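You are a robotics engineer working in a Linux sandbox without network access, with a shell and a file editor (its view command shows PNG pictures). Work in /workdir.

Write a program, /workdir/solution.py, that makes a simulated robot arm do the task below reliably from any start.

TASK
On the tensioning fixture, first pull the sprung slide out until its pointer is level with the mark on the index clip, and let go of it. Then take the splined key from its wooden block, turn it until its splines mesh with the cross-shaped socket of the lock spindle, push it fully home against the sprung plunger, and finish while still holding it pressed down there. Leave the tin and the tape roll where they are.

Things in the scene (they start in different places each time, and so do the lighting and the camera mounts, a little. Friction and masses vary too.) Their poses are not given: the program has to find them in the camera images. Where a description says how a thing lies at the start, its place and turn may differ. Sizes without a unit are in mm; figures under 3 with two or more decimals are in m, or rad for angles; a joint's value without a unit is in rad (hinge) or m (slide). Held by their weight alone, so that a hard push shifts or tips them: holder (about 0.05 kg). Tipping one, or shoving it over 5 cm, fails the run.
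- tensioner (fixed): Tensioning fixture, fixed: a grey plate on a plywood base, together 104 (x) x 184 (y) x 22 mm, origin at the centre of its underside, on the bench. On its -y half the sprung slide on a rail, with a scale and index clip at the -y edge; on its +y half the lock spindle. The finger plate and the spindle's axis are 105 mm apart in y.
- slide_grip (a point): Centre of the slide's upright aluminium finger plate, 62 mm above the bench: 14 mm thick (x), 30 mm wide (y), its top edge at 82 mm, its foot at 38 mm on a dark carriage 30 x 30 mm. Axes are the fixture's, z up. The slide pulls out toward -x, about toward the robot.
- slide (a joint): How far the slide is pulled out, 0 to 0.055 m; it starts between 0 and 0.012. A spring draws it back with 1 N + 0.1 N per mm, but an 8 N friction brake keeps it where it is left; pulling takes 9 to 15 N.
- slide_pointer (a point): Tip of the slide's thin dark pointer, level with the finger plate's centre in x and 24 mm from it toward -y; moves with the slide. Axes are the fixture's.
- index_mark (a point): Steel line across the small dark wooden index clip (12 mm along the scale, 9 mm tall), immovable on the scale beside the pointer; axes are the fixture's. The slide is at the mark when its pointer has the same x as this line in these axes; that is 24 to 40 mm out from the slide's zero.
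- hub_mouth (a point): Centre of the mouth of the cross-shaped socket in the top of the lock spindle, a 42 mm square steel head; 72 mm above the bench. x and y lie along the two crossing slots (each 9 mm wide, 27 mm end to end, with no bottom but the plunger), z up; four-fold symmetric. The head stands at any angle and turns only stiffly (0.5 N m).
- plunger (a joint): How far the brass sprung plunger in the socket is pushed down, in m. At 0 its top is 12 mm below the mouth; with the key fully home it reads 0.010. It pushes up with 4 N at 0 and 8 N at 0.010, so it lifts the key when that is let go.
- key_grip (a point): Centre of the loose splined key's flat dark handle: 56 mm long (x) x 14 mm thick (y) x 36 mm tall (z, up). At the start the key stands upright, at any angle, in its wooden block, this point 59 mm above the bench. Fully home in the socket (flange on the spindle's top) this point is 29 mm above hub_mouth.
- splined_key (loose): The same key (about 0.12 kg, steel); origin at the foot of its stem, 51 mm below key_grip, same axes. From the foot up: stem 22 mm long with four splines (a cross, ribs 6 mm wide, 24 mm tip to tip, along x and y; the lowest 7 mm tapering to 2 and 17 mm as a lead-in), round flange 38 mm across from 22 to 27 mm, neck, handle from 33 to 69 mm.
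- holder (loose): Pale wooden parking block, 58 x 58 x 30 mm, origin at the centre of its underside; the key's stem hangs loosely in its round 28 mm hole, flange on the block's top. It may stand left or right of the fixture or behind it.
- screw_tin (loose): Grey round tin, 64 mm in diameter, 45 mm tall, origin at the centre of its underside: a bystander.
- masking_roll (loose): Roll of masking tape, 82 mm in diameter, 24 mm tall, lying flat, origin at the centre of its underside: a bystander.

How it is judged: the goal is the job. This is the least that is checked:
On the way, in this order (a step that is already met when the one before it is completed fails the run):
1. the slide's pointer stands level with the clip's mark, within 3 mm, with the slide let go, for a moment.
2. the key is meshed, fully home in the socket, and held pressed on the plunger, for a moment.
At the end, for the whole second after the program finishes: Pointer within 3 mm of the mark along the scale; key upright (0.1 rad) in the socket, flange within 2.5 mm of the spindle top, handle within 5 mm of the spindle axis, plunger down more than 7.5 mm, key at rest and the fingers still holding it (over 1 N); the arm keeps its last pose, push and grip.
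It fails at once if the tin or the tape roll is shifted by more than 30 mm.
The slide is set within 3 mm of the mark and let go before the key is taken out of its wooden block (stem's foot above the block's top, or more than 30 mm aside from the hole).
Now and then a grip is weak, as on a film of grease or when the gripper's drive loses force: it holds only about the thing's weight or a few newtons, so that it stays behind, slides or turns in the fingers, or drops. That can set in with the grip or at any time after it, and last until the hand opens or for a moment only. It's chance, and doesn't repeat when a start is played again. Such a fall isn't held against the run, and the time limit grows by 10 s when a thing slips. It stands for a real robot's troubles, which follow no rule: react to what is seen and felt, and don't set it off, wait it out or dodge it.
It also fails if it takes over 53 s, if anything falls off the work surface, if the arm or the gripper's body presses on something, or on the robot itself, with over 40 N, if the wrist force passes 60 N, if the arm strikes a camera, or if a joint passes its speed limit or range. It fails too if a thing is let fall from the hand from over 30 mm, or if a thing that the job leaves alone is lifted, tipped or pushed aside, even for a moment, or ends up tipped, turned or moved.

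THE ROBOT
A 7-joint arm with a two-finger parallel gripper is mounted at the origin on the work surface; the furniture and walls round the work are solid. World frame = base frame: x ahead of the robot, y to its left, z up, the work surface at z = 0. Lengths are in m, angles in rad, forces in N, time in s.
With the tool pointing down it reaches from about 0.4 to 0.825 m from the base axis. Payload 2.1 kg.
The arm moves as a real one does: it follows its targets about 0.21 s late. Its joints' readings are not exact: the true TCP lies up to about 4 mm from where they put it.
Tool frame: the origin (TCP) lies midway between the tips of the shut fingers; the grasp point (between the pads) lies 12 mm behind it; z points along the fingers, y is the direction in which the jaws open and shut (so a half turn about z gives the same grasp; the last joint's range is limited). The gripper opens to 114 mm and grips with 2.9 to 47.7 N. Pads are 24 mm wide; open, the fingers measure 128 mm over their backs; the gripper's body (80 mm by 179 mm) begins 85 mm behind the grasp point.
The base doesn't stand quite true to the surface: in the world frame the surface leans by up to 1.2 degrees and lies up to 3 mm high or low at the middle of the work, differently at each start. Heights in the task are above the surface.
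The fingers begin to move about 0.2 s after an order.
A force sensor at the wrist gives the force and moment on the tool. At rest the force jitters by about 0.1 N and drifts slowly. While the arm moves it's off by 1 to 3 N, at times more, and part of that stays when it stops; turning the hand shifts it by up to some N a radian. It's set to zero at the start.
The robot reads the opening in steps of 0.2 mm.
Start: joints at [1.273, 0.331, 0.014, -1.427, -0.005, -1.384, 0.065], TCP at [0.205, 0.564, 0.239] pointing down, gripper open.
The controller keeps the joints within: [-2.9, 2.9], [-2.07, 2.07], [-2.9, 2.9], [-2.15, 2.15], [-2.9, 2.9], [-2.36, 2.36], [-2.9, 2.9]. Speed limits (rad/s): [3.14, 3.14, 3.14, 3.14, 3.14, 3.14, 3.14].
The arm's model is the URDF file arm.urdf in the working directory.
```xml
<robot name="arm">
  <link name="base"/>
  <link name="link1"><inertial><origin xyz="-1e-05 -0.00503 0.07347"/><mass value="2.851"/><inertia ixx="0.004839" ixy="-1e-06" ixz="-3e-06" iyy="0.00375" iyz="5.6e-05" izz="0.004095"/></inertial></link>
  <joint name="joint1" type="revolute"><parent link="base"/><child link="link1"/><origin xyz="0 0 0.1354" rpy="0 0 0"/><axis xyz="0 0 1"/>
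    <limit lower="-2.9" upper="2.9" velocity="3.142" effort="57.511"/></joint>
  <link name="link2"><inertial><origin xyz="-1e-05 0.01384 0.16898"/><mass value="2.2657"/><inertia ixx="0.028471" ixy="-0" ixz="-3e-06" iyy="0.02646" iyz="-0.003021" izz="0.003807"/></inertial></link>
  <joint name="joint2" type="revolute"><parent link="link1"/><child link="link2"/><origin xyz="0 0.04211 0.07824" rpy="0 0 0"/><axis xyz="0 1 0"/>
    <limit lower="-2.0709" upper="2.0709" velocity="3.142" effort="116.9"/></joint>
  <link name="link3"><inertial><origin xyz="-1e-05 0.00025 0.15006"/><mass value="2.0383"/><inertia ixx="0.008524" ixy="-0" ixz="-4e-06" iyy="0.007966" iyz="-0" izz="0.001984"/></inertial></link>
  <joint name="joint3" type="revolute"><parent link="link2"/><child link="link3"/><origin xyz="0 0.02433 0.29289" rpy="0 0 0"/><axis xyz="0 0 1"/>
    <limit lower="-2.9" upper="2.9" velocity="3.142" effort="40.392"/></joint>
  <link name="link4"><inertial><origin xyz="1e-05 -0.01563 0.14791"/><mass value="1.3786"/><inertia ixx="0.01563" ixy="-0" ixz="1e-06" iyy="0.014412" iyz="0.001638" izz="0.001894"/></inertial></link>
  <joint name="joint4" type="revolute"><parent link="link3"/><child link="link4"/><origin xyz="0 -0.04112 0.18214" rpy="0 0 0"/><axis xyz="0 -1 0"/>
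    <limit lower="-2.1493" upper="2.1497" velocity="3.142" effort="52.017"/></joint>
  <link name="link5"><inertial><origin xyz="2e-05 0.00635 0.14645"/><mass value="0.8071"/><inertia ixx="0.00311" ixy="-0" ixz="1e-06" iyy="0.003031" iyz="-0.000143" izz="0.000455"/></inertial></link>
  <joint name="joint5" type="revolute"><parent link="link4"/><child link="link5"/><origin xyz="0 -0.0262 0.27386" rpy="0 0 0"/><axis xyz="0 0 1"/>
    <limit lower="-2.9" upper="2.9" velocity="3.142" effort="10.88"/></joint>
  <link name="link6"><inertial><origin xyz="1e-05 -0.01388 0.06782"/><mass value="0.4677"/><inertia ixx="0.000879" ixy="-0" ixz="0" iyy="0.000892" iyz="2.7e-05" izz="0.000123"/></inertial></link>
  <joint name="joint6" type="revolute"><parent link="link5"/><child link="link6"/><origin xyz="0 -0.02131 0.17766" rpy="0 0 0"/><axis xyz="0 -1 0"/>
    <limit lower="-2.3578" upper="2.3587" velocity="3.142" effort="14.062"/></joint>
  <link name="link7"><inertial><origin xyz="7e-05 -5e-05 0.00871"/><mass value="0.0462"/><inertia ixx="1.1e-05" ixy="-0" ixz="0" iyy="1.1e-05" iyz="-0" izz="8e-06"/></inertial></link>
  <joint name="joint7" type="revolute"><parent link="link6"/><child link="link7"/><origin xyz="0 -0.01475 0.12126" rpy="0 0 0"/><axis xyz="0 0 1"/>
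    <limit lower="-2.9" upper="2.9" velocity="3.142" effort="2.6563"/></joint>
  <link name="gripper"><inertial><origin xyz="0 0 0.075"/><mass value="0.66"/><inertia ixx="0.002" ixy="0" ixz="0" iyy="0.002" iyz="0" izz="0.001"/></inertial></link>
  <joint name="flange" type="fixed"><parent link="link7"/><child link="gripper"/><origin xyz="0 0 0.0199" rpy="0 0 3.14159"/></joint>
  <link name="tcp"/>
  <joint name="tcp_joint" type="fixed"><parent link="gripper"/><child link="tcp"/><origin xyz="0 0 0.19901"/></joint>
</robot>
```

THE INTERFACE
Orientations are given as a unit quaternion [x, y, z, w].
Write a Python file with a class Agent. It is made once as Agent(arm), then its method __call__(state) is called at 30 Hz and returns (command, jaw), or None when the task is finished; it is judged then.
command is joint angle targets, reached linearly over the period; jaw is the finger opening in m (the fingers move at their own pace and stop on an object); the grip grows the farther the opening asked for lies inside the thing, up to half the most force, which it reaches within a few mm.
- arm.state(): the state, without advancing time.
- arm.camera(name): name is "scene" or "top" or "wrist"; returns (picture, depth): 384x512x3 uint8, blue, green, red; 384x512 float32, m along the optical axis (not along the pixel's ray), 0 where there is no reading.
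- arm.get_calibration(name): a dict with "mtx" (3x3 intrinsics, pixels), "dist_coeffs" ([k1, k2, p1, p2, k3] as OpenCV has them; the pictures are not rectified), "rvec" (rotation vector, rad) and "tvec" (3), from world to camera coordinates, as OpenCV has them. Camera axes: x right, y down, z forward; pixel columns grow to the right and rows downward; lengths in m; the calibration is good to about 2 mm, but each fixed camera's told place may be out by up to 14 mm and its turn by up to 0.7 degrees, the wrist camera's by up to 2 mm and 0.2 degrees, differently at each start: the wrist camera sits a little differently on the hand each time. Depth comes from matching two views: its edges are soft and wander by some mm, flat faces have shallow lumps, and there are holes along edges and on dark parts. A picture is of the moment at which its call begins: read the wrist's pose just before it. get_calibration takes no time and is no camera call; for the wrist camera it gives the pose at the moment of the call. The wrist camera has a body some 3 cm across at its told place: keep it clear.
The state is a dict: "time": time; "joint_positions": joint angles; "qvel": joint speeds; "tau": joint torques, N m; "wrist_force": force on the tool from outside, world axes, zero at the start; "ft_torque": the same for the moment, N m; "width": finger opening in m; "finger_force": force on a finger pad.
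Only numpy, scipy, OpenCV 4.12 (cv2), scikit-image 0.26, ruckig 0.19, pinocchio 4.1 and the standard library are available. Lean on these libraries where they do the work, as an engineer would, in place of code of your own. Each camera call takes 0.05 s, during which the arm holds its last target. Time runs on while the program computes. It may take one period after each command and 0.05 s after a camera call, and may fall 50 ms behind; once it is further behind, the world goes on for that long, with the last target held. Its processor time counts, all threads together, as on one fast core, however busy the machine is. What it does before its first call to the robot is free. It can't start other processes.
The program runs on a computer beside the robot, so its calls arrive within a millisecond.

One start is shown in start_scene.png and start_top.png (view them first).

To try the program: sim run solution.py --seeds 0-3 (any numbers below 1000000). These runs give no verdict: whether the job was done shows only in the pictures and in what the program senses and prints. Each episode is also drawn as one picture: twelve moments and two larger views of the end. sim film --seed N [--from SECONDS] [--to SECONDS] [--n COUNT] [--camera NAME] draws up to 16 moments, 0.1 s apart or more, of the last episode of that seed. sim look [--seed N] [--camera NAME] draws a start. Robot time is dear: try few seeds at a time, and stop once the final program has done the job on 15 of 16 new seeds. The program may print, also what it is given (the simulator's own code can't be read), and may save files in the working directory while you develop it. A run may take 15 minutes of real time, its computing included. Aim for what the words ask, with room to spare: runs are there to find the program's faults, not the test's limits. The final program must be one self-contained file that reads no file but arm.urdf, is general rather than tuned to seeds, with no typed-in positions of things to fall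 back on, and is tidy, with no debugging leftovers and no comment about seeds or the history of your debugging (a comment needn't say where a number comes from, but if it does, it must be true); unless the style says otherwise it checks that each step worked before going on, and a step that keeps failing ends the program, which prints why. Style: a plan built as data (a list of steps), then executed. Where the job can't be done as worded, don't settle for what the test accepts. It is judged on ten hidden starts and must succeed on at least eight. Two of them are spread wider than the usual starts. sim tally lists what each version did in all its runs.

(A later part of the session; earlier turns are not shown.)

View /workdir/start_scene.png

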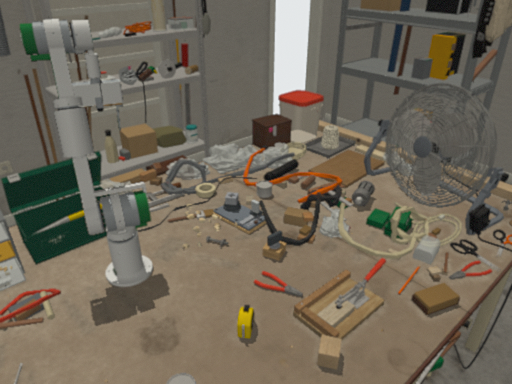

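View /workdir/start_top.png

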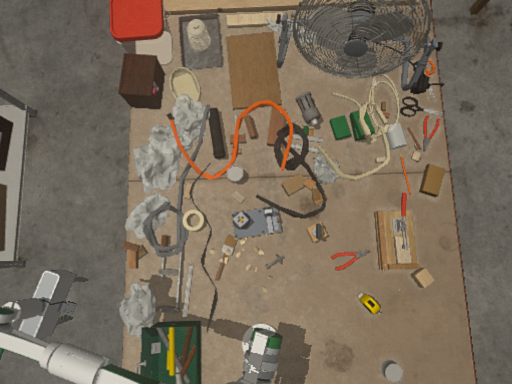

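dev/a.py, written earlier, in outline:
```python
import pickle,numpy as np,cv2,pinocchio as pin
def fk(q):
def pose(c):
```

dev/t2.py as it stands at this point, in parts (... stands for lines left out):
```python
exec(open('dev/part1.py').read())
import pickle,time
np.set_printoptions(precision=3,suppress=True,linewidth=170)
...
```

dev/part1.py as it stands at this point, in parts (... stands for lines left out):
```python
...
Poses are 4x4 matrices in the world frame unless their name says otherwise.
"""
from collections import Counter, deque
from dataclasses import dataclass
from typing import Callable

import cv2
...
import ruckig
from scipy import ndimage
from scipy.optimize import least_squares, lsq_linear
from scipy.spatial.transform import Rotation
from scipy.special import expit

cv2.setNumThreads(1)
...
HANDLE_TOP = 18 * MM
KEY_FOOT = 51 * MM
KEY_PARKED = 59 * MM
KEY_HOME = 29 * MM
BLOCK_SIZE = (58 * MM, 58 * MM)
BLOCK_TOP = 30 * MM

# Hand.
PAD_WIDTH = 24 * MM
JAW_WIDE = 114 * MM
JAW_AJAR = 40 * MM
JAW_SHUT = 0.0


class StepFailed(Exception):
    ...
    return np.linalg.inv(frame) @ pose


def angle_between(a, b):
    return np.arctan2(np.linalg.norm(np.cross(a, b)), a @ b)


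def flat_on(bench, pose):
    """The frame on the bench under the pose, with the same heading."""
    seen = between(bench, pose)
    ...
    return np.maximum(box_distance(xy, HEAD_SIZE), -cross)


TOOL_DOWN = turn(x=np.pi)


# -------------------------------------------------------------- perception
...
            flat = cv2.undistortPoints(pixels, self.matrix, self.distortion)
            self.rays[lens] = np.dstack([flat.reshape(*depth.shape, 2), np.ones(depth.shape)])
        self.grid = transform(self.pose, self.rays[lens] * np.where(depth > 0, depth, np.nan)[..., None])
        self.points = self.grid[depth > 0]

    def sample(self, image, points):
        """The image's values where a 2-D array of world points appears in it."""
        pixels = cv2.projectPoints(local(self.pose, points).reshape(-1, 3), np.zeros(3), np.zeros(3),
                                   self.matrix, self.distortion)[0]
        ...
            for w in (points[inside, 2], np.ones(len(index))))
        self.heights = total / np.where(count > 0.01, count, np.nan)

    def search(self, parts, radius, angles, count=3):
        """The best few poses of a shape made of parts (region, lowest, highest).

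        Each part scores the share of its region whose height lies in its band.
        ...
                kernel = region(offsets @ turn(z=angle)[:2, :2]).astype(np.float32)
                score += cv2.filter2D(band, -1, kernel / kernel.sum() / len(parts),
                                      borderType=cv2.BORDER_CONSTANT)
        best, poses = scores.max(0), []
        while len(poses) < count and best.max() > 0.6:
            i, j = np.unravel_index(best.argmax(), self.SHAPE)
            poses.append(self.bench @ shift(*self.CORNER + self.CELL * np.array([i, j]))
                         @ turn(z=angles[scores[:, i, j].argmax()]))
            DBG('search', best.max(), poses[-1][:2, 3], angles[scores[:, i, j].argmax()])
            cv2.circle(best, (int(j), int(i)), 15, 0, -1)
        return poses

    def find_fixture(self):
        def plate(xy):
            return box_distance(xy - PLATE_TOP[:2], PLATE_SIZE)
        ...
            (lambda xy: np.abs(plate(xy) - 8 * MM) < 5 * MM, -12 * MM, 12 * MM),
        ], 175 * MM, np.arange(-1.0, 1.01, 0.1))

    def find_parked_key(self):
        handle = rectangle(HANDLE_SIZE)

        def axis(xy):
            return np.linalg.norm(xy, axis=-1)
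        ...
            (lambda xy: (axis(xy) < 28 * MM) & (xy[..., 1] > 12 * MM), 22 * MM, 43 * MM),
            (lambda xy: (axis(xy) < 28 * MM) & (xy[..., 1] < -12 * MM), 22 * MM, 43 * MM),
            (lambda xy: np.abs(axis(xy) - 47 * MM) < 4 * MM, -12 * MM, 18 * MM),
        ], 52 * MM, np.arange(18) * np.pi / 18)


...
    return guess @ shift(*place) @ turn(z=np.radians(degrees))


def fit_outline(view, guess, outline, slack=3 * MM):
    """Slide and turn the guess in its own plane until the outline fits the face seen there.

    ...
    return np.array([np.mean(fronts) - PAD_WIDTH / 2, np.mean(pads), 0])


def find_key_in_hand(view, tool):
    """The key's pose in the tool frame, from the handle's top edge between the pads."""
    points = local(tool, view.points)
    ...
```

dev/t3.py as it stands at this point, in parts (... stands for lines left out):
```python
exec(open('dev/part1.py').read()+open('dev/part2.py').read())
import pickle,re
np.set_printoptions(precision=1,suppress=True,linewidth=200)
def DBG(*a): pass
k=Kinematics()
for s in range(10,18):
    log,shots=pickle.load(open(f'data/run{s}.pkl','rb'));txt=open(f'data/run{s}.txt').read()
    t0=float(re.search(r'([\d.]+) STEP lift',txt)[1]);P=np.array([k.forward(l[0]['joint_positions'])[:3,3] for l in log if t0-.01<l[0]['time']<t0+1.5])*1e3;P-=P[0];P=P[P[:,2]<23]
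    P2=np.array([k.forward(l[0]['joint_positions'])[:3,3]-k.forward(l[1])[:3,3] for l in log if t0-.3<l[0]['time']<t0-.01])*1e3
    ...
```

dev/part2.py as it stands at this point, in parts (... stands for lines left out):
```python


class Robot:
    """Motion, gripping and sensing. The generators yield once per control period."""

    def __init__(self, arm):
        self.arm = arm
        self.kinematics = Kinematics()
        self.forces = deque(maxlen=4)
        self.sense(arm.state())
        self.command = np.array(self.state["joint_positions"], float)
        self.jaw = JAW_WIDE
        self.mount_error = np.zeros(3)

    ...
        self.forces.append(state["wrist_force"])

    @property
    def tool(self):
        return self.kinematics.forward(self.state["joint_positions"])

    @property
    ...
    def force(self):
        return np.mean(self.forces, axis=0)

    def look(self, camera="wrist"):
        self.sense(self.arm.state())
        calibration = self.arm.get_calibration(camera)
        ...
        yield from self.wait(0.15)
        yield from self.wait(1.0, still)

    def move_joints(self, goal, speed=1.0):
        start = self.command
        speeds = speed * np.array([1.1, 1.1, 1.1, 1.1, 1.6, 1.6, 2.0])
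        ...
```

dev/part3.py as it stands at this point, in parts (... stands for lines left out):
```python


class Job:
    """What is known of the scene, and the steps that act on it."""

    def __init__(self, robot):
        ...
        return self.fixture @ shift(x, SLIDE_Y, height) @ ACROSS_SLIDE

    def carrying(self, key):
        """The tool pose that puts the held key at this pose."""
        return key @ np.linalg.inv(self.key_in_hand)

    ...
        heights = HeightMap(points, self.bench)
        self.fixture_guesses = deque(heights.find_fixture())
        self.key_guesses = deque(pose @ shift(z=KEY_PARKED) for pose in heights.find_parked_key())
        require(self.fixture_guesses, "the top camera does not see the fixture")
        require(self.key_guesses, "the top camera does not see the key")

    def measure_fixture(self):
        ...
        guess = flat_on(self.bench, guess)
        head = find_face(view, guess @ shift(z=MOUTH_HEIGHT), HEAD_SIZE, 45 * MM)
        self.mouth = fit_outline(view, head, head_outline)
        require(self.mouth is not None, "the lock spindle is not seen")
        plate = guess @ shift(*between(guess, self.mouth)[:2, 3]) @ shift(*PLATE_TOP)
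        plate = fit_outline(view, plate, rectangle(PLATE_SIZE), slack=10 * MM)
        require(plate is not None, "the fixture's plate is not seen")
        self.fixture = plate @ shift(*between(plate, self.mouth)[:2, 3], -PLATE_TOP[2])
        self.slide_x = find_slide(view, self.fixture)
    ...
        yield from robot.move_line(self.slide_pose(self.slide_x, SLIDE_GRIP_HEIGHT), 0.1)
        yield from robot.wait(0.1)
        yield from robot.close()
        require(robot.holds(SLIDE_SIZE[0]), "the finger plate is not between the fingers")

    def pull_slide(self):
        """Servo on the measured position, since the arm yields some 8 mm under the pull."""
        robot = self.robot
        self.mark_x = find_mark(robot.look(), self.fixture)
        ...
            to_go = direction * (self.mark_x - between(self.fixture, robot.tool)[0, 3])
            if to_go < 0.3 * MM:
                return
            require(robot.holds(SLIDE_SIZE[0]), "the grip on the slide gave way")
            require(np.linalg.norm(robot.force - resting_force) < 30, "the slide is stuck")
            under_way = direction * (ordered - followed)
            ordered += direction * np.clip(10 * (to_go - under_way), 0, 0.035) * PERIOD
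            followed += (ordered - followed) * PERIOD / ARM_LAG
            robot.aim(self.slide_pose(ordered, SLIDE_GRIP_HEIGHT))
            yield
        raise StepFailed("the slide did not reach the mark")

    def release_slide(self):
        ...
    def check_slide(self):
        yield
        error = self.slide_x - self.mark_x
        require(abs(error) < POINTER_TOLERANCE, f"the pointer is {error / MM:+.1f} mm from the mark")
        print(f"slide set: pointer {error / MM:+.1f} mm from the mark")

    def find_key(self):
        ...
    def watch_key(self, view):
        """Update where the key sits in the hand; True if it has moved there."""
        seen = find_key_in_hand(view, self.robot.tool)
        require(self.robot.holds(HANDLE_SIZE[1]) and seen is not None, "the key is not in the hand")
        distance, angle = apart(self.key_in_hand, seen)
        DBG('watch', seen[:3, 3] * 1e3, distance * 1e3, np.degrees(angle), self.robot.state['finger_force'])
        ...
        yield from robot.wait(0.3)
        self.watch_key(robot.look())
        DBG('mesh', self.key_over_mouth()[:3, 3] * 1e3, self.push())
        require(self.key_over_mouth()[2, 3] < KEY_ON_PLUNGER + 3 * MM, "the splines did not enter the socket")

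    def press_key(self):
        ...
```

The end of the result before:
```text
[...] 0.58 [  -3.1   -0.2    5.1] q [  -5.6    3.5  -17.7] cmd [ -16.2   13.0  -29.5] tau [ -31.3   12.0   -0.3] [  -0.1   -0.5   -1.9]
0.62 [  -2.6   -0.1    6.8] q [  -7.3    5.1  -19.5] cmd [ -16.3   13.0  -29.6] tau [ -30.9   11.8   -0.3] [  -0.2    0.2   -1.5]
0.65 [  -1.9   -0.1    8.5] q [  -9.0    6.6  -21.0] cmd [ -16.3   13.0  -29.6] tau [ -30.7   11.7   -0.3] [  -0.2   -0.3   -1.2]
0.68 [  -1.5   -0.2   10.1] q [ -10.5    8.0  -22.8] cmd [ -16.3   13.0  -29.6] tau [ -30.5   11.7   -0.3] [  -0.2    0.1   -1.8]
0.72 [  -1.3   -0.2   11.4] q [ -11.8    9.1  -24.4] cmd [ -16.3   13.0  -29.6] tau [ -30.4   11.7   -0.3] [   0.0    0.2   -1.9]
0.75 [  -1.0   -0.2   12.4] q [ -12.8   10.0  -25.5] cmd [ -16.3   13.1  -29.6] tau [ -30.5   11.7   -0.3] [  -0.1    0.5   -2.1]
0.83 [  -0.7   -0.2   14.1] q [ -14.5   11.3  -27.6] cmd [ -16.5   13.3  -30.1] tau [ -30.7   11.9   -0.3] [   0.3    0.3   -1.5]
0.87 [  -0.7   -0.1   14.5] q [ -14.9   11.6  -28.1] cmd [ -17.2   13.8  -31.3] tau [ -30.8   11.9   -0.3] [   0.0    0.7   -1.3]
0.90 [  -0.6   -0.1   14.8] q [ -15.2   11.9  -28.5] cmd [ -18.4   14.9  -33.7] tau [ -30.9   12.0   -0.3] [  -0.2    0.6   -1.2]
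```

```bash
cd /workdir; python3 - <<'E'
s=open('dev/part1.py').read()
s=s[:s.index("def find_key_in_hand")]
s=s.replace("from scipy.spatial.transform import Rotation\n","")
s=s.replace("from typing import Callable","from itertools import product\nfrom typing import Callable")
s=s.replace("BLOCK_SIZE = (58 * MM, 58 * MM)\n","").replace("KEY_HOME = 29 * MM\n","KEY_HOME = 29 * MM\nKEY_ON_PLUNGER = 39 * MM\n")
s=s.replace("JAW_AJAR = 40 * MM\nJAW_SHUT = 0.0\n","JAW_SPARE = 26 * MM\nFIRM_GRIP = 10.0\n")
s=s.replace('''TOOL_DOWN = turn(x=np.pi)
''','''def key_distance(points):
    """Signed distance from the key: rounded handle, flange and the two ribs of the stem."""
    rounding = 2.5 * MM
    handle = box_distance(points, np.subtract(HANDLE_SIZE, 2 * rounding)) - rounding
    flange = box_distance(np.c_[np.hypot(points[:, 0], points[:, 1]), points[:, 2] + 26.5 * MM], (38 * MM, 5 * MM))
    ribs = np.c_[np.sort(np.abs(points[:, :2])), points[:, 2] + 40 * MM]
    return np.minimum(np.minimum(handle, flange), box_distance(ribs, (6 * MM, 24 * MM, 22 * MM)))


def hand_distance(points, opening):
    """Signed distance, in the tool frame, from fingers, body, wrist camera and wrist."""
    mirrored = np.c_[points[:, 0], np.abs(points[:, 1]), points[:, 2]]
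    boxes = [((0, opening / MM / 2 + 4, -49), (26, 8, 98)), ((0, 0, -150), (80, 179, 106)),
             ((67, 0, -179), (36, 64, 36)), ((0, 0, -290), (90, 90, 180))]
    return np.min([box_distance(mirrored / MM - centre, size) for centre, size in boxes], axis=0) * MM


TOOL_DOWN = turn(x=np.pi)
KEY_LATTICE = np.mgrid[-28:29:4, -20:21:4, -50:19:4].reshape(3, -1).T * MM
KEY_BODY = KEY_LATTICE[key_distance(KEY_LATTICE) < -1 * MM]

# Ways in which the key rests on a level surface; lying, its foot points along x.
KEY_UPRIGHT = shift(z=KEY_FOOT)
KEY_UPSIDE_DOWN = shift(z=HANDLE_TOP) @ turn(y=np.pi)
KEY_ON_END = shift(z=HANDLE_SIZE[0] / 2) @ turn(y=-np.pi / 2)
KEY_FLAT = shift(z=12 * MM) @ turn(y=-np.radians(106)) @ turn(z=np.pi / 2)
''')
s=s.replace('''    def search(self, parts''','''    def cell(self, points):
        cells = np.rint((local(self.bench, points)[..., :2] - self.CORNER) / self.CELL).astype(int)
        return tuple(np.moveaxis(np.clip(cells, 0, np.subtract(self.SHAPE, 1)), -1, 0))

    def places(self):
        """The bench x and y of every cell."""
        return self.CORNER + self.CELL * np.dstack(np.indices(self.SHAPE))

    def distance_from(self, pose):
        return np.linalg.norm(self.places() - between(self.bench, pose)[:2, 3], axis=-1)

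    def is_new(self, points):
        """Which points stand well above everything that the map has near them."""
        ceiling = ndimage.maximum_filter(np.nan_to_num(self.heights), 5)
        return local(self.bench, points)[:, 2] > ceiling[self.cell(points)] + 5 * MM

    def clear_spot(self, near):
        """A point on bare bench within easy reach, not far from the pose."""
        room = ndimage.distance_transform_edt(self.heights < 12 * MM) * self.CELL
        awkward = np.abs(np.linalg.norm(self.places(), axis=-1) - 0.53) > 0.08
        merit = np.minimum(room, 65 * MM) - 0.08 * self.distance_from(near) - awkward
        return self.bench @ shift(*self.places()[np.unravel_index(merit.argmax(), self.SHAPE)])

    def search(self, parts''')
s=s.replace('''            poses.append(self.bench @ shift(*self.CORNER + self.CELL * np.array([i, j]))
                         @ turn(z=angles[scores[:, i, j].argmax()]))''','''            poses.append(self.bench @ shift(*self.places()[i, j]) @ turn(z=angles[scores[:, i, j].argmax()]))''')
s+='''def thin_out(points, count):
    return points[::len(points) // count + 1]


def fit_key(view, points, guesses, freedoms=np.eye(6)):
    """The key pose that best explains the points, and its merit (1 at best).

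    The rows of `freedoms` are the allowed motions (shift, turn) in the key's axes.
    A pose loses merit where the camera sees through the place that the key would fill.
    """
    def moved(guess, amounts):
        motion = amounts @ freedoms
        return guess @ shift(*motion[:3] * MM) @ turn(*motion[3:] / 30)

    def misfit(amounts, guess):
        return key_distance(local(moved(guess, amounts), points)) / MM

    nearest = cv2.erode(view.depth, np.ones((3, 3)))
    best, best_merit = None, -np.inf
    for guess in guesses:
        amounts = np.zeros(len(freedoms))
        for loss, scale in (("cauchy", 4.0), ("arctan", 1.5)):
            amounts = least_squares(misfit, amounts, args=(guess,), loss=loss, f_scale=scale,
                                    x_scale=5.0, ftol=3e-3, max_nfev=12).x
        key = moved(guess, amounts)
        body = transform(key, KEY_BODY)
        seen_through = view.sample(nearest, body[None])[0] > local(view.pose, body)[:, 2] + 3 * MM
        merit = np.mean(np.abs(misfit(amounts, guess)) < 2) - 2 * seen_through.mean()
        if merit > best_merit:
            best, best_merit = key, merit
        if merit > 0.85:
            break
    return best, best_merit


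def refit_key(view, key, floor):
    """The key's pose from a closer view, ignoring what is no higher than the floor frame."""
    points = view.grid[view.smooth]
    points = points[np.linalg.norm(points - key[:3, 3], axis=1) < 60 * MM]
    points = points[(key_distance(local(key, points)) < 7 * MM) & (local(floor, points)[:, 2] > 7 * MM)]
    require(len(points) > 100, "the key is no longer where it was seen")
    key, merit = fit_key(view, thin_out(points, 400), [key])
    DBG('refit', merit)
    require(merit > 0.4, "what was seen is not the key")
    return key


def find_fallen_key(view, before, is_known):
    """The key's pose among the things that the height map `before` lacks, or None."""
    points = view.grid[view.smooth]
    fresh = np.zeros(view.depth.shape, np.uint8)
    fresh[view.smooth] = before.is_new(points) & ~is_known(points) & (local(before.bench, points)[:, 2] < 0.15)
    fresh = cv2.morphologyEx(fresh, cv2.MORPH_OPEN, np.ones((2, 2))) & view.smooth
    count, labels = cv2.connectedComponents(cv2.dilate(fresh, np.ones((9, 9))))
    clusters = sorted((view.grid[labels * fresh == label] for label in range(1, count)), key=len, reverse=True)
    rests = [turn(z=eighth * np.pi / 4) @ rest
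             for rest, eighths in ((KEY_FLAT, 8), (KEY_ON_END, 8), (KEY_UPRIGHT, 4), (KEY_UPSIDE_DOWN, 4))
             for eighth in range(eighths)]
    for cluster in clusters[:3]:
        if len(cluster) < 120:
            break
        guesses = []
        for rest in rests:
            body = transform(rest, KEY_BODY)
            guesses.append(shift(*(cluster.mean(0) - body.mean(0))[:2], cluster[:, 2].max() - body[:, 2].max()) @ rest)
        key, merit = fit_key(view, thin_out(cluster, 150), guesses)
        DBG('cluster', len(cluster), cluster.mean(0) * 1e3, merit, key[:3, 3] * 1e3, key[:3, 2], key[:3, 0])
        if merit > 0.6:
            return key
    return None


def find_key_in_hand(view, tool, opening, last):
    """The key's pose in the tool frame, given that it can only slide and turn between the pads."""
    key = tool @ last
    points = view.grid[view.smooth]
    points = points[np.abs(local(tool, points)[:, 1]) < opening / 2 - 2 * MM]
    points = points[box_distance(local(key, points) - (0, 0, 7 * MM), (84 * MM, 44 * MM, 62 * MM)) < 0]
    if len(points) < 100:
        return None
    across, jaws, along = last[:3, :3]
    freedoms = np.array([[*across, 0, 0, 0], [*along, 0, 0, 0], [0, 0, 0, *jaws]])
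    key, merit = fit_key(view, thin_out(points, 400), [key @ shift(z=z * MM) for z in (0, -14, 9)], freedoms)
    DBG('inhand', merit, len(points))
    return between(tool, key) if merit > 0.4 else None
'''
s=s.replace('''        self.points = self.grid[depth > 0]
''','''        self.points = self.grid[depth > 0]
        step = cv2.morphologyEx(cv2.medianBlur(depth, 3), cv2.MORPH_GRADIENT, np.ones((3, 3)))
        self.smooth = (depth > 0) & (step < 0.05 * depth)
''')
open('dev/part1.py','w').write(s)

s=open('dev/part2.py').read()
s=s[:s.index("    def move_joints")]+'''    def unstick(self, goal):
        """Lead the joints briefly toward the goal, so that they break free of friction together."""
        self.lead = self.BREAKAWAY * np.sign(self.kinematics.inverse(goal, self.command) - self.command)

    def move_line(self, goal, speed=0.2, until=lambda: False):
        """Move the tool straight to the goal, or until the condition holds."""
        start = self.target
        way = goal[:3, 3] - start[:3, 3]
        twist = pin.log3(between(start, goal)[:3, :3])
        for fraction in ramp(np.linalg.norm([way, twist], axis=1), np.array([speed, 1.2]), np.array([0.7, 3.0])):
            if until():
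                return
            self.aim(shift(*fraction * way) @ start @ turn(*fraction * twist))
            yield

    def travel(self, goal, pace=1.0, until=lambda: False):
        """Swing to the goal in joint space, the tool's height changing evenly on the way."""
        start, end, start_height = self.command, self.joints_for(goal), self.target[2, 3]
        require(end is not None, "the place is out of reach")
        speeds = pace * np.array([1.1, 0.9, 0.9, 0.9, 1.4, 1.4, 2.0])
        for fraction in ramp(end - start, speeds, 2.2 * speeds):
            if until():
                return
            joints = start + fraction * (end - start)
            pose = self.kinematics.forward(joints)
            pose[2, 3] = start_height + fraction * (goal[2, 3] - start_height)
            self.command = self.kinematics.inverse(pose, joints, rounds=3)
            yield

    def joints_for(self, goal):
        """Joints for any pose, found from the home posture swung round to it; None if out of reach."""
        kinematics, joints = self.kinematics, self.home.copy()
        joints[0] = np.arctan2(goal[1, 3], goal[0, 3])
        for _ in range(2):
            seen = between(kinematics.forward(joints), goal)
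            twist = np.arctan2(seen[1, 0] - seen[0, 1], seen[0, 0] + seen[1, 1])
            joints[6] = (joints[6] + twist + np.pi) % (2 * np.pi) - np.pi
            joints = kinematics.inverse(goal, np.clip(joints, -kinematics.limit, kinematics.limit), rounds=7)
        distance, angle = apart(kinematics.forward(joints), goal)
        wrist_easy = abs(joints[4]) < 2.2 and -2.15 < joints[5] < -0.3 and abs(joints[6]) < 2.7
        return joints if distance < 2 * MM and angle < 0.09 and wrist_easy else None

    def handiest(self, options, tool_pose):
        """The option whose tool pose takes the least joint motion; None if all are out of reach."""
        solved = [(option, self.joints_for(tool_pose(option))) for option in options]
        costs = [(np.linalg.norm(joints - self.command)
                  + 30 * apart(self.kinematics.forward(joints), tool_pose(option))[1], option)
                 for option, joints in solved if joints is not None]
        return min(costs, key=lambda entry: entry[0], default=(0, None))[1]

    def open(self, opening):
        self.jaw = opening
        yield from self.wait(1.5, lambda: abs(self.state["width"] - opening) < 4 * MM)

    def close(self):
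        widths = deque(maxlen=5)

        def stopped():
            widths.append(self.state["width"])
            return len(widths) == widths.maxlen and np.ptp(widths) < 0.3 * MM

        self.jaw = 0.0
        yield from self.wait(0.35)
        yield from self.wait(1.5, stopped)

    def holds(self, thickness):
        return abs(self.state["width"] - thickness) < 3 * MM

    def grips_firmly(self):
        return self.state["finger_force"] > FIRM_GRIP
'''
s=s.replace('''per control period."""

    def __init__(self, arm):''','''per control period."""

    BREAKAWAY = np.array([0, 0.007, 0, 0.007, 0, 0.002, 0])

    def __init__(self, arm):''')
s=s.replace('''        self.command = np.array(self.state["joint_positions"], float)
''','''        self.home = np.array(self.state["joint_positions"], float)
        self.command = self.home.copy()
        self.lead = np.zeros(7)
''')
s=s.replace('''    @property
    def tool(self):''','''    def orders(self):
        """This period's joint targets and jaw opening."""
        targets = self.command + self.lead
        self.lead = 0.88 * self.lead
        return targets, self.jaw

    @property
    def tool(self):''')
open('dev/part2.py','w').write(s)
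E
cat > dev/part3.py <<'E'


# ------------------------------------------------------------------- steps

ARM_LAG = 0.2
CLEAR_HEIGHT = 110 * MM  # the empty fingers pass over everything
CARRY_HEIGHT = 155 * MM  # so does the key, however low it hangs in them
ACROSS_SLIDE = turn(z=-np.pi / 2) @ TOOL_DOWN  # jaws along the rail, camera over the scale
SLIDE_GRIP_HEIGHT = 56 * MM
POINTER_TOLERANCE = 1.5 * MM
TOP_GRASP = shift(z=-14 * MM) @ TOOL_DOWN  # the tool in the key's frame
STANDOFF = shift(z=-50 * MM)
MESH_FORCE = 7.0
PRESS_FORCE = 16.0


class Job:
    """What is known of the scene, and the steps that act on it."""

    def __init__(self, robot):
        self.robot = robot
        self.bench = self.scene = self.fixture = self.mouth = None
        self.slide_x = None
        self.slide_set = False
        self.key = None  # where the key was last seen at rest, or was lost
        self.key_standing = True
        self.key_in_hand = np.linalg.inv(TOP_GRASP)
        self.free_force = None

    def rise(self, height):
        target = self.robot.target
        yield from self.robot.move_line(shift(z=max(height - between(self.bench, target)[2, 3], 0)) @ target)

    # Finding things.

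    def survey(self):
        robot = self.robot
        yield
        robot.mount_error += camera_mount_error(robot.look(), robot.tool, robot.state["width"])
        points = np.concatenate([robot.look("top").points for _ in range(2)])
        points = points[(points[:, 0] > 0.1) & (np.hypot(points[:, 0], points[:, 1]) < 0.9)]
        self.bench = fit_bench(points, 5 * MM)
        self.scene = HeightMap(points, self.bench)
        self.fixture = self.scene.find_fixture()
        require(self.fixture is not None, "the top camera does not see the fixture")
        block = self.scene.find_parked_key(self.fixture)
        require(block is not None, "the top camera does not see the key")
        self.key = block @ shift(z=KEY_PARKED)
        self.scene.cut_down(block, 36 * MM, BLOCK_TOP)

    def return_home(self):
        yield from self.robot.travel(self.robot.kinematics.forward(self.robot.home))
        yield from self.robot.settle()

    def measure_fixture(self):
        robot = self.robot
        yield from robot.travel(self.fixture @ shift(z=140 * MM) @ ACROSS_SLIDE)
        yield from robot.settle()
        view = robot.look()
        self.bench = fit_bench(view.points, 2 * MM)
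        guess = flat_on(self.bench, self.fixture)
        head = find_face(view, guess @ shift(z=MOUTH_HEIGHT), HEAD_SIZE, 45 * MM)
        self.mouth = fit_outline(view, head, head_outline)
        require(self.mouth is not None, "the lock spindle is not seen")
        plate = guess @ shift(*between(guess, self.mouth)[:2, 3]) @ shift(*PLATE_TOP)
        plate = fit_outline(view, plate, rectangle(PLATE_SIZE), slack=10 * MM)
        require(plate is not None, "the fixture's plate is not seen")
        self.fixture = plate @ shift(*between(plate, self.mouth)[:2, 3], -PLATE_TOP[2])
        self.slide_x = find_slide(view, self.fixture)
        top_camera_error = shift(*(self.fixture - guess)[:3, 3])
        self.scene.bench = top_camera_error @ self.bench
        self.key = top_camera_error @ flat_on(self.bench, self.key) @ shift(z=KEY_PARKED)

    # The slide.

    def slide_pose(self, x, height):
        return self.fixture @ shift(x, SLIDE_Y, height) @ ACROSS_SLIDE

    def slide_is_set(self):
        return self.slide_set

    def grip_slide(self):
        robot = self.robot
        robot.jaw = SLIDE_SIZE[0] + JAW_SPARE
        yield from robot.move_line(self.slide_pose(self.slide_x, CLEAR_HEIGHT))
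        yield from robot.move_line(self.slide_pose(self.slide_x, SLIDE_GRIP_HEIGHT), 0.1)
        yield from robot.wait(0.1)
        yield from robot.close()
        require(robot.holds(SLIDE_SIZE[0]), "the finger plate is not between the fingers")

    def pull_slide(self):
        """Servo on the measured position, since the arm yields some 8 mm under the pull."""
        robot = self.robot
        mark_x = find_mark(robot.look(), self.fixture)
        ordered = followed = between(self.fixture, robot.target)[0, 3]
        direction, resting_force = np.sign(mark_x - self.slide_x), robot.force
        for _ in range(round(5 / PERIOD)):
            to_go = direction * (mark_x - between(self.fixture, robot.tool)[0, 3])
            if to_go < 0.5 * MM:
                return
            require(robot.holds(SLIDE_SIZE[0]), "the grip on the slide gave way")
            require(np.linalg.norm(robot.force - resting_force) < 30, "the slide is stuck")
            under_way = direction * (ordered - followed)
            ordered += direction * np.clip(10 * (to_go - under_way), 0, 0.035) * PERIOD
            followed += (ordered - followed) * PERIOD / ARM_LAG
            robot.aim(self.slide_pose(ordered, SLIDE_GRIP_HEIGHT))
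            yield
        raise StepFailed("the slide did not reach the mark")

    def release_slide(self):
        """Take the pull off first, so that the arm does not spring when the fingers open."""
        robot = self.robot
        x = between(self.fixture, robot.tool)[0, 3]
        yield from robot.move_line(self.slide_pose(x, SLIDE_GRIP_HEIGHT))
        yield from robot.open(SLIDE_SIZE[0] + JAW_SPARE)
        require(not robot.holds(SLIDE_SIZE[0]), "the fingers did not open")
        yield from robot.move_line(self.slide_pose(x, CLEAR_HEIGHT))
        self.slide_x = x

    def look_at_slide(self):
        """Measure the slide from above; returns how far the pointer is from the mark."""
        yield from self.robot.travel(self.slide_pose(self.slide_x, CLEAR_HEIGHT))
        yield from self.robot.settle()
        view = self.robot.look()
        self.slide_x = find_slide(view, self.fixture)
        return self.slide_x - find_mark(view, self.fixture)

    def back_off_slide(self):
        yield from self.release_slide()
        yield from self.look_at_slide()

    def check_slide(self):
        error = yield from self.look_at_slide()
        require(abs(error) < POINTER_TOLERANCE, f"the pointer is {error / MM:+.1f} mm from the mark")
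        self.slide_set = True
        print(f"slide set: pointer {error / MM:+.1f} mm from the mark")

    # Taking the key.

    def carrying(self, key):
        """The tool pose that puts the held key at this pose."""
        return key @ np.linalg.inv(self.key_in_hand)

    def held_key(self):
        return self.robot.tool @ self.key_in_hand

    def has_key(self):
        return self.robot.holds(grip_width(self.key_in_hand))

    def watch_key(self, view):
        """Update where the key sits in the hand; True if it has stayed put there."""
        robot = self.robot
        require(self.has_key(), "the key is not in the hand")
        seen = find_key_in_hand(view, robot.tool, robot.state["width"], self.key_in_hand)
        require(seen is not None, "the key is not seen between the fingers")
        distance, angle = apart(self.key_in_hand, seen)
        DBG('watch', seen[:3, 3] * 1e3, distance * 1e3, np.degrees(angle), self.robot.state['finger_force'])
        self.key_in_hand = seen
        return distance < 2.5 * MM and angle < 0.08

    def in_socket(self, key):
        foot = between(self.mouth, key @ shift(z=-KEY_FOOT))
        return np.hypot(*foot[:2, 3]) < 8 * MM and -35 * MM < foot[2, 3] < -7 * MM and lean(foot) < 0.25

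    def key_is_meshed(self):
        return self.in_socket(self.held_key())

    def socket_for(self, key_in_hand):
        """The handiest of the four ways in which the splines mesh; None if none is in reach."""
        grasp = shift(z=KEY_HOME) @ np.linalg.inv(key_in_hand)
        return self.robot.handiest([self.mouth @ turn(z=quarter * np.pi / 2) for quarter in range(4)],
                                   lambda mouth: mouth @ grasp)

    def find_key(self):
        self.robot.jaw = JAW_WIDE
        if self.key_standing:
            self.key_standing = yield from self.look_at_standing_key()
        if not self.key_standing:
            yield from self.search_for_key()

    def look_at_standing_key(self):
        robot = self.robot
        lookout = shift(-15 * MM, 0, 45 * MM) @ TOOL_DOWN
        top = flat_on(self.bench, self.key) @ shift(z=between(self.bench, self.key)[2, 3] + HANDLE_TOP)
        top = robot.handiest([top, top @ turn(z=np.pi)], lambda face: face @ lookout)
        require(top is not None, "the key is out of reach")
        yield from robot.travel(top @ lookout)
        yield from robot.settle()
        for _ in range(2):
            view = robot.look()
            seen = fit_outline(view, find_face(view, top, HANDLE_SIZE, 45 * MM), rectangle(HANDLE_SIZE))
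            if seen is not None:
                self.key = seen @ shift(z=-HANDLE_TOP)
                return True
        return False

    def search_for_key(self):
        """Look from high up over the place where the key was lost, then round about it."""
        robot = self.robot
        slide = self.fixture @ shift(self.slide_x, SLIDE_Y)

        def on_slide(points):
            points = local(slide, points)
            return np.minimum(box_distance(points, (*SLIDE_SIZE, 2 * SLIDE_TOP)),
                              box_distance(points, (*CARRIAGE_SIZE, 2 * CARRIAGE_TOP))) < 4 * MM

        centre = facing_out(self.bench, self.key)
        for x, y in ((-0.03, 0), (-0.03, 0.1), (-0.03, -0.1), (-0.14, 0)):
            lookout = centre @ shift(x, y, 0.2) @ TOOL_DOWN
            if robot.joints_for(lookout) is None:
                continue
            yield from robot.travel(lookout)
            yield from robot.settle()
            seen = find_fallen_key(robot.look(), self.scene, on_slide)
            if seen is not None:
                self.key = seen
                return
        raise StepFailed("the key is nowhere to be seen")

    def crowding(self, tool, opening):
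        """How much of the scene the hand would brush at this pose; infinite if it meets the bench."""
        tips = np.array(list(product((-13 * MM, 13 * MM), (-opening / 2, opening / 2), (0,))))
        if lean(between(self.bench, tool @ TOOL_DOWN)) > 0.9:
            return np.inf
        if transform(between(self.bench, tool), tips)[:, 2].min() < 2 * MM:
            return np.inf
        things = self.scene.things_near(tool, 0.25)
        return sum(np.sum(hand_distance(local(pose, things), opening) < 2 * MM) for pose in (tool, tool @ STANDOFF))

    def choose_grasp(self):
        """A grasp on the fallen key: if possible one with which it can go straight into the socket."""
        robot, options = self.robot, []
        for quarter, degrees, depth in product(range(4), range(-135, 136, 15), (14 * MM, 8 * MM, 2 * MM)):
            if quarter % 2 == 0 and abs(degrees) > 90:  # the flange would be in the fingers' way
                continue
            grasp = turn(z=quarter * np.pi / 2) @ turn(y=np.radians(degrees)) @ shift(z=-depth) @ TOOL_DOWN
            tool = self.key @ grasp
            crowding = self.crowding(tool, grip_width(np.linalg.inv(grasp)) + JAW_SPARE)
            if crowding < 80:
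                cost = (crowding / 4 + 2 * lean(tool @ TOOL_DOWN) ** 2 + np.radians(degrees) ** 2
                        + 2 * (abs(degrees) > 75) - 40 * depth + 0.1 * apart(robot.tool, tool)[1])
                options.append((cost, grasp, (quarter, degrees, depth, crowding)))
        for _, grasp, _dbg in sorted(options, key=lambda option: option[0]):
            if all(robot.joints_for(self.key @ grasp @ back) is not None for back in (np.eye(4), STANDOFF)):
                DBG('grasp', _dbg, len(options))
                return grasp
        raise StepFailed("there is no room to grasp the key where it lies")

    def approach(self, tool, pace=1.0):
        """Travel high up to over the pose, then come straight down to it."""
        yield from self.robot.travel(shift(z=max(CARRY_HEIGHT - tool[2, 3], 0)) @ tool, pace)
        yield from self.robot.move_line(tool)
        yield from self.robot.settle()

    def grip_key(self):
        robot = self.robot
        grasp = TOP_GRASP if self.key_standing else self.choose_grasp()
        self.key_in_hand = np.linalg.inv(grasp)
        robot.jaw = grip_width(self.key_in_hand) + JAW_SPARE
        if not self.key_standing:
            yield from self.approach(self.key @ grasp @ STANDOFF)
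            self.key = refit_key(robot.look(), self.key, self.bench)
        yield from robot.move_line(self.key @ grasp @ STANDOFF)
        yield from robot.move_line(self.key @ grasp, 0.08, robot.bump_guard(8))
        yield from robot.wait(0.2)
        self.free_force = robot.force
        yield from robot.close()
        self.watch_key(robot.look())
        require(robot.grips_firmly(), "the grip is weak")

    def lift_key(self):
        """Lift a little and see that the key comes along, before it is clear of its support."""
        robot = self.robot
        up = shift(*16 * MM * self.bench[:3, 2]) @ robot.target
        robot.unstick(up)
        yield from robot.move_line(up, 0.04)
        yield from robot.wait(0.1)
        require(self.watch_key(robot.look()) and robot.grips_firmly(), "the key slips in the fingers")
        yield from self.rise(CARRY_HEIGHT)
        require(self.watch_key(robot.look()) and robot.grips_firmly(), "the key slips in the fingers")

    # Putting the key in the socket.

    def carry_key(self):
        robot = self.robot
        mouth = self.socket_for(self.key_in_hand)
        require(mouth is not None and lean(self.key_in_hand @ TOOL_DOWN) < 1.45,
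                "the key cannot be stood in the socket with this grasp")
        self.mouth = mouth
        goal = self.carrying(mouth @ shift(z=CARRY_HEIGHT + 14 * MM - MOUTH_HEIGHT))
        yield from robot.travel(goal, 0.6, lambda: not self.has_key())
        self.watch_key(robot.look())

    def line_up_key(self):
        """Hover over the socket and take a second measure of it, from the hand's new heading."""
        robot = self.robot
        for height in (28 * MM, 8 * MM):
            yield from robot.move_line(self.carrying(self.mouth @ shift(z=KEY_FOOT + height)), 0.12)
            self.watch_key(robot.look())
        yield from robot.settle()
        view = robot.look()
        self.watch_key(view)
        seen = fit_outline(view, level_with_face(view, self.mouth, head_outline), head_outline)
        if seen is not None:
            weight = 0.5 if lean(self.key_in_hand @ TOOL_DOWN) < 0.3 else 1.0
            self.mouth = self.mouth @ shift(*weight * between(self.mouth, seen)[:3, 3])
        self.free_force = robot.force

    def push(self):
        return (self.robot.force - self.free_force) @ self.mouth[:3, 2]

    def mesh_key(self):
        """Lower the key lightly; while the rim holds it up, turn it to and fro along a spiral."""
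        robot = self.robot
        height, blocked_for = between(self.mouth, robot.target @ self.key_in_hand)[2, 3], 0.0
        for _ in range(round(6 / PERIOD)):
            require(self.has_key(), "the key is not in the hand")
            if between(self.mouth, self.held_key())[2, 3] < KEY_ON_PLUNGER + 2 * MM:
                self.watch_key(robot.look())
                if self.key_is_meshed():
                    DBG('mesh', between(self.mouth, self.held_key())[:3, 3] * 1e3, self.push(), blocked_for)
                    self.mouth = self.mouth @ shift(*between(self.mouth, self.held_key() @ shift(z=-KEY_FOOT))[:2, 3])
                    return
                break
            height -= np.clip(2.5 * MM * (MESH_FORCE - self.push()), -0.01, 0.02) * PERIOD
            blocked_for += PERIOD * (self.push() > MESH_FORCE / 2)
            searched = max(blocked_for - 0.3, 0)
            radius, phase = min(3 * MM * searched, 7 * MM), 6 * searched
            robot.aim(self.carrying(self.mouth @ shift(radius * np.cos(phase), radius * np.sin(phase), height)
                                    @ turn(z=25 * radius * np.sin(1.3 * phase))))
            yield
        raise StepFailed("the splines did not enter the socket")

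    def press_key(self):
        """Aim below home by as much as the arm's own spring needs to give the pressing force."""
        robot = self.robot
        height = KEY_HOME - 2.5 * MM
        for _ in range(6):
            yield from robot.move_line(self.carrying(self.mouth @ shift(z=height)), 0.02,
                                       lambda: self.push() > 2 * PRESS_FORCE)
            yield from robot.wait(0.45)
            require(self.watch_key(robot.look()) and robot.grips_firmly(), "the key slips in the fingers")
            key, push = between(self.mouth, self.held_key()), self.push()
            gap = key[2, 3] - KEY_HOME
            DBG('press', key[:3, 3] * 1e3, height * 1e3, push, lean(key))
            if abs(gap) < 1.5 * MM and abs(push - PRESS_FORCE) < 3 and lean(key) < 0.06:
                print(f"key home: flange {gap / MM:+.1f} mm from the spindle, pressed with {push:.0f} N")
                return
            deflection = max(key[2, 3] - height, MM)
            height -= np.clip(deflection * (PRESS_FORCE / max(push, 1) - 1), -4 * MM, 4 * MM)
        raise StepFailed(f"the key stops {gap / MM:+.1f} mm from home under {push:.0f} N")

    # Letting go of the key, so as to take it afresh.

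    def release_key(self):
        robot = self.robot
        self.key = self.held_key()
        yield from robot.open(grip_width(self.key_in_hand) + JAW_SPARE)
        if between(self.bench, robot.target)[2, 3] < CARRY_HEIGHT - 10 * MM:
            yield from robot.move_line(robot.target @ STANDOFF)
            yield from self.rise(CLEAR_HEIGHT)

    def lower_key(self, key):
        robot = self.robot
        yield from robot.move_line(self.carrying(key), 0.04, robot.bump_guard(5))
        yield from robot.settle()

    def put_key_back(self):
        """Return the key to where it was just lifted from."""
        robot, origin = self.robot, self.key
        if self.has_key() and (self.held_key() - origin)[2, 3] > 35 * MM:
            yield from robot.move_line(self.carrying(shift(z=35 * MM) @ origin))
            with suppress(StepFailed):
                self.watch_key(robot.look())
        if self.has_key():
            yield from self.lower_key(origin)
        yield from self.release_key()
        self.key = origin

    def lay_key_down(self):
        """Lay the key on bare bench, its foot toward the robot, where a better grasp is easy."""
        spot = facing_out(self.bench, self.scene.clear_spot(self.robot.tool))
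        rests = [spot @ turn(z=np.pi + heading) @ rest @ turn(z=flip) for heading, rest, flip
                 in product(np.linspace(-1.2, 1.2, 5), (KEY_FLAT, KEY_ON_END), (0, np.pi))]
        rests = [rest for rest in rests if lean(self.carrying(rest) @ TOOL_DOWN) < 0.9
                 and abs(self.carrying(rest)[2, 1]) < 0.3]
        rest = self.robot.handiest(rests, self.carrying)
        require(rest is not None, "there is no way to lay the key down")
        yield from self.approach(shift(z=15 * MM) @ self.carrying(rest), 0.8)
        yield from self.lower_key(rest)
        self.key_standing = False
        yield from self.release_key()

    def free_hand(self):
        """Leave the key where it will rest; if it is already gone, note where it was lost."""
        robot = self.robot
        if not self.has_key():
            self.key_standing = False
            over_slide = between(self.fixture, robot.tool)[:2, 3] - (self.slide_x, SLIDE_Y)
            self.slide_set = np.hypot(*over_slide) > 70 * MM
            yield from self.release_key()
        elif self.key_is_meshed():
            # The plunger is let up first: it would throw the key out.
            yield from robot.move_line(self.carrying(self.mouth @ shift(z=KEY_ON_PLUNGER)), 0.03)
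            yield from robot.settle()
            self.key_standing = True
            yield from self.release_key()
            self.key = self.mouth @ shift(z=KEY_ON_PLUNGER)
        else:
            yield from self.rise(CARRY_HEIGHT)
            if self.key_standing:
                yield from robot.travel(self.carrying(shift(z=0.1) @ self.key), 0.6)
                yield from self.put_key_back()
            else:
                yield from self.lay_key_down()


# -------------------------------------------------------------------- plan

@dataclass(frozen=True)
class Step:
    """If `action` fails, `recover` is run and the plan goes on from the step named `resume`."""

    name: str
    action: Callable
    recover: Callable | None = None
    resume: str | None = None
    skip_if: Callable | None = None
    tries: int = 4


PLAN = [
    Step("survey the bench", Job.survey),
    Step("measure the fixture", Job.measure_fixture, Job.return_home, "survey the bench"),
    Step("grip the slide", Job.grip_slide, Job.back_off_slide),
    Step("pull the slide to the mark", Job.pull_slide, Job.back_off_slide, "grip the slide"),
    Step("let go of the slide", Job.release_slide),
    Step("check the pointer", Job.check_slide, resume="grip the slide", skip_if=Job.slide_is_set),
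    Step("find the key", Job.find_key, tries=2),
    Step("grip the key", Job.grip_key, Job.put_key_back, "find the key"),
    Step("lift the key", Job.lift_key, Job.put_key_back, "find the key", Job.key_is_meshed),
    Step("carry the key", Job.carry_key, Job.free_hand, "check the pointer", Job.key_is_meshed),
    Step("line the key up", Job.line_up_key, Job.free_hand, "check the pointer", Job.key_is_meshed),
    Step("mesh the splines", Job.mesh_key, Job.free_hand, "check the pointer", Job.key_is_meshed),
    Step("press the key home", Job.press_key, Job.free_hand, "check the pointer"),
]


def execute(plan, job):
    """Run the steps in order; a step that keeps failing ends the run."""
    names, failures, index = [step.name for step in plan], Counter(), 0
    while index < len(plan):
        step = plan[index]
        try:
            if not (step.skip_if and step.skip_if(job)):
                DBG('STEP', step.name)
                yield from step.action(job)
            index += 1
        except StepFailed as reason:
            failures[step.name] += 1
            print(f"could not {step.name}: {reason}")
            DBG('FAIL', reason)
            if failures[step.name] == step.tries:
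                print(f"giving up after {step.tries} tries")
                return
            try:
                if step.recover:
                    yield from step.recover(job)
            except StepFailed as obstacle:
                print(f"giving up, cannot recover: {obstacle}")
                return
            index = names.index(step.resume or step.name)


class Agent:
    def __init__(self, arm):
        self.robot = Robot(arm)
        self.run = execute(PLAN, Job(self.robot))

    def __call__(self, state):
        self.robot.sense(state)
        try:
            next(self.run)
        except StopIteration:
            return None
        return self.robot.orders()
E
python3 - <<'E'
s=open('dev/part1.py').read()
s=s.replace("from dataclasses","from contextlib import suppress\nfrom dataclasses")
s=s.replace("CLIP_Y =","CARRIAGE_SIZE = (30 * MM, 30 * MM)\nCARRIAGE_TOP = 38 * MM\nCLIP_Y =")
a=s.index("def angle_between");b=s.index("def flat_on")
s=s[:a]+'''def lean(pose):
    """The angle between the pose's z axis and that of the frame it is given in."""
    return np.arccos(np.clip(pose[2, 2], -1, 1))


def facing_out(bench, pose):
    """The frame on the bench under the pose, its x axis pointing away from the robot."""
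    x, y = between(bench, pose)[:2, 3]
    return bench @ shift(x, y) @ turn(z=np.arctan2(y, x))


'''+s[b:]
s=s.replace('''TOOL_DOWN = turn''','''def grip_width(key_in_hand):
    """The size of the key's handle along the jaws."""
    return HANDLE_SIZE[np.abs(key_in_hand[1, :3]).argmax()]


TOOL_DOWN = turn''',1)
a=s.index("        best, poses = scores.max(0)");b=s.index("    def find_fixture")
s=s[:a]+'''        scores *= allowed
        k, i, j = np.unravel_index(scores.argmax(), scores.shape)
        DBG('search', scores.max(), self.places()[i, j], angles[k])
        return self.bench @ shift(*self.places()[i, j]) @ turn(z=angles[k]) if scores[k, i, j] > 0.75 else None

'''+s[b:]
s=s.replace("angles, count=3):","angles, allowed=True):").replace("The best few poses of a shape made of parts (region, lowest, highest).","The best pose of a shape made of parts (region, lowest, highest), or None.")
s=s.replace('''    def find_parked_key(self):
        handle = rectangle(HANDLE_SIZE)
''','''    def find_parked_key(self, fixture):
        handle = rectangle(HANDLE_SIZE)
        plate = between(self.bench, fixture @ shift(*PLATE_TOP))
        off_fixture = box_distance((self.places() - plate[:2, 3]) @ plate[:2, :2], PLATE_SIZE) > 0
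''').replace("np.arange(18) * np.pi / 18)","np.arange(18) * np.pi / 18, off_fixture)")
s=s.replace('''    def is_new(self''','''    def cut_down(self, pose, radius, height):
        """Forget what stands above this height round the pose."""
        self.heights[(self.distance_from(pose) < radius) & (self.heights > height)] = height

    def things_near(self, pose, radius):
        """World points on top of whatever stands round the pose."""
        cells = (self.distance_from(pose) < radius) & (self.heights > 12 * MM)
        return transform(self.bench, np.c_[self.places()[cells], self.heights[cells]])

    def is_new(self''')
s=s.replace('''def fit_outline(''','''def level_with_face(view, guess, outline):
    """The guess raised or lowered to the face seen inside its outline, or None."""
    points = local(guess, view.points)
    points = points[np.abs(points[:, 2]) < 6 * MM]
    heights = points[outline(points[:, :2]) < -MM, 2]
    return guess @ shift(z=np.median(heights)) if len(heights) > 50 else None


def fit_outline(''')
open('dev/part1.py','w').write(s)
s=open('dev/part2.py').read()
s=s.replace('''    def look(self''','''    def bump_guard(self, newtons):
        """A test of whether the wrist force has changed by this much from now."""
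        start = self.force
        return lambda: np.linalg.norm(self.force - start) > newtons

    def look(self''')
open('dev/part2.py','w').write(s)
E
cat > dev/t5.py <<'E'
exec(open('dev/part1.py').read()+open('dev/part2.py').read()+open('dev/part3.py').read())
import pickle,time
np.set_printoptions(precision=2,suppress=True,linewidth=200)
def DBG(*a): print('   ',*a,end=' ')
k=Kinematics()
for s in (10,15):
    log,shots=pickle.load(open(f'data/run{s}.pkl','rb'))
    me=camera_mount_error(View(*shots[0][2:]),k.forward(shots[0][1]['joint_positions']),shots[0][1]['width'])
    for x,pert in zip(shots[7:]*2,[np.eye(4)]*7+[shift(z=.02),shift(z=-.008),shift(x=.006),shift(x=-.006),turn(y=.3),turn(y=-.3)@shift(z=.01),shift(z=-.009)]):
        T=k.forward(x[1]['joint_positions']);t=time.time();v=View(*x[2:],-T[:3,:3]@me)
        h=find_key_in_hand(v,T,.014,np.linalg.inv(TOP_GRASP)@pert);print(None if h is None else (h[:3,3]*1e3,round(np.degrees(h[0,2]),2)),round(time.time()-t,3))
E
OMP_NUM_THREADS=1 python3 dev/t5.py; grep watch data/run10.txt
```

```text
    inhand 1.0 1471 (array([ -1.33,  -0.  , -14.26]), np.float64(0.61)) 0.029
    inhand 0.9972677595628415 1463 (array([ -1.2 ,   0.  , -14.33]), np.float64(0.62)) 0.021
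    inhand 1.0 1464 (array([ -1.12,   0.  , -14.31]), np.float64(0.48)) 0.017
    inhand 1.0 1459 (array([ -0.86,  -0.  , -14.25]), np.float64(0.74)) 0.017
    inhand 1.0 1471 (array([ -1.19,   0.  , -14.23]), np.float64(0.56)) 0.015
    inhand 1.0 1472 (array([ -1.11,   0.  , -14.26]), np.float64(0.45)) 0.015
    inhand 1.0 1452 (array([ -1.08,   0.  , -14.41]), np.float64(0.47)) 0.016
    inhand 1.0 1453 (array([ -1.22,   0.  , -14.2 ]), np.float64(0.68)) 0.022
    inhand 0.9972677595628415 1463 (array([ -1.2 ,   0.  , -14.33]), np.float64(0.62)) 0.017
    inhand 1.0 1464 (array([ -1.12,   0.  , -14.31]), np.float64(0.48)) 0.017
    inhand 1.0 1459 (array([ -0.86,  -0.  , -14.25]), np.float64(0.74)) 0.017
    inhand 1.0 1471 (array([ -1.19,   0.  , -14.23]), np.float64(0.56)) 0.019
    inhand 0.9972602739726028 1458 (array([ -1.11,   0.  , -14.22]), np.float64(0.32)) 0.017
    inhand 1.0 1452 (array([ -1.08,   0.  , -14.41]), np.float64(0.47)) 0.018
    inhand 1.0 1473 (array([ -0.78,   0.  , -14.7 ]), np.float64(0.8)) 0.017
    inhand 1.0 1475 (array([ -0.75,  -0.  , -14.74]), np.float64(0.62)) 0.016
    inhand 0.997289972899729 1476 (array([ -0.76,   0.  , -14.77]), np.float64(0.7)) 0.018
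    inhand 1.0 1478 (array([ -0.83,  -0.  , -14.69]), np.float64(0.93)) 0.019
    inhand 0.9972826086956522 1470 (array([ -0.89,   0.  , -14.75]), np.float64(0.56)) 0.018
    inhand 0.9971910112359551 1423 (array([ -0.9 ,   0.  , -14.75]), np.float64(0.56)) 0.016
    inhand 0.9972067039106145 1431 (array([ -0.79,   0.  , -14.88]), np.float64(0.97)) 0.017
    inhand 1.0 1452 (array([ -0.72,   0.  , -14.7 ]), np.float64(0.67)) 0.023
    inhand 1.0 1475 (array([ -0.75,   0.  , -14.74]), np.float64(0.62)) 0.018
    inhand 0.997289972899729 1476 (array([ -0.76,   0.  , -14.77]), np.float64(0.7)) 0.016
    inhand 1.0 1478 (array([ -0.83,  -0.  , -14.69]), np.float64(0.93)) 0.017
    inhand 0.9972826086956522 1470 (array([ -0.89,   0.  , -14.75]), np.float64(0.56)) 0.021
    inhand 1.0 1422 (array([ -0.95,   0.  , -14.77]), np.float64(0.65)) 0.019
    inhand 0.9972067039106145 1431 (array([ -0.79,   0.  , -14.88]), np.float64(0.97)) 0.02
13.93 watch [  0.     0.   -14.28] 0.2781 0.5201 23.8461
14.68 watch [  0.04   0.   -14.31] 0.0521 0.1854 23.8460
15.60 watch [  0.03   0.   -14.32] 0.0140 0.0955 23.8459
17.12 watch [  0.13   0.   -14.29] 0.0981 0.0070 23.8455
18.17 watch [ -0.     0.   -14.28] 0.1270 0.0237 23.8459
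19.58 watch [ -0.03   0.   -14.25] 0.0424 0.0032 23.8460
21.23 watch [  0.31   0.   -14.34] 0.3532 0.1898 23.8488
```

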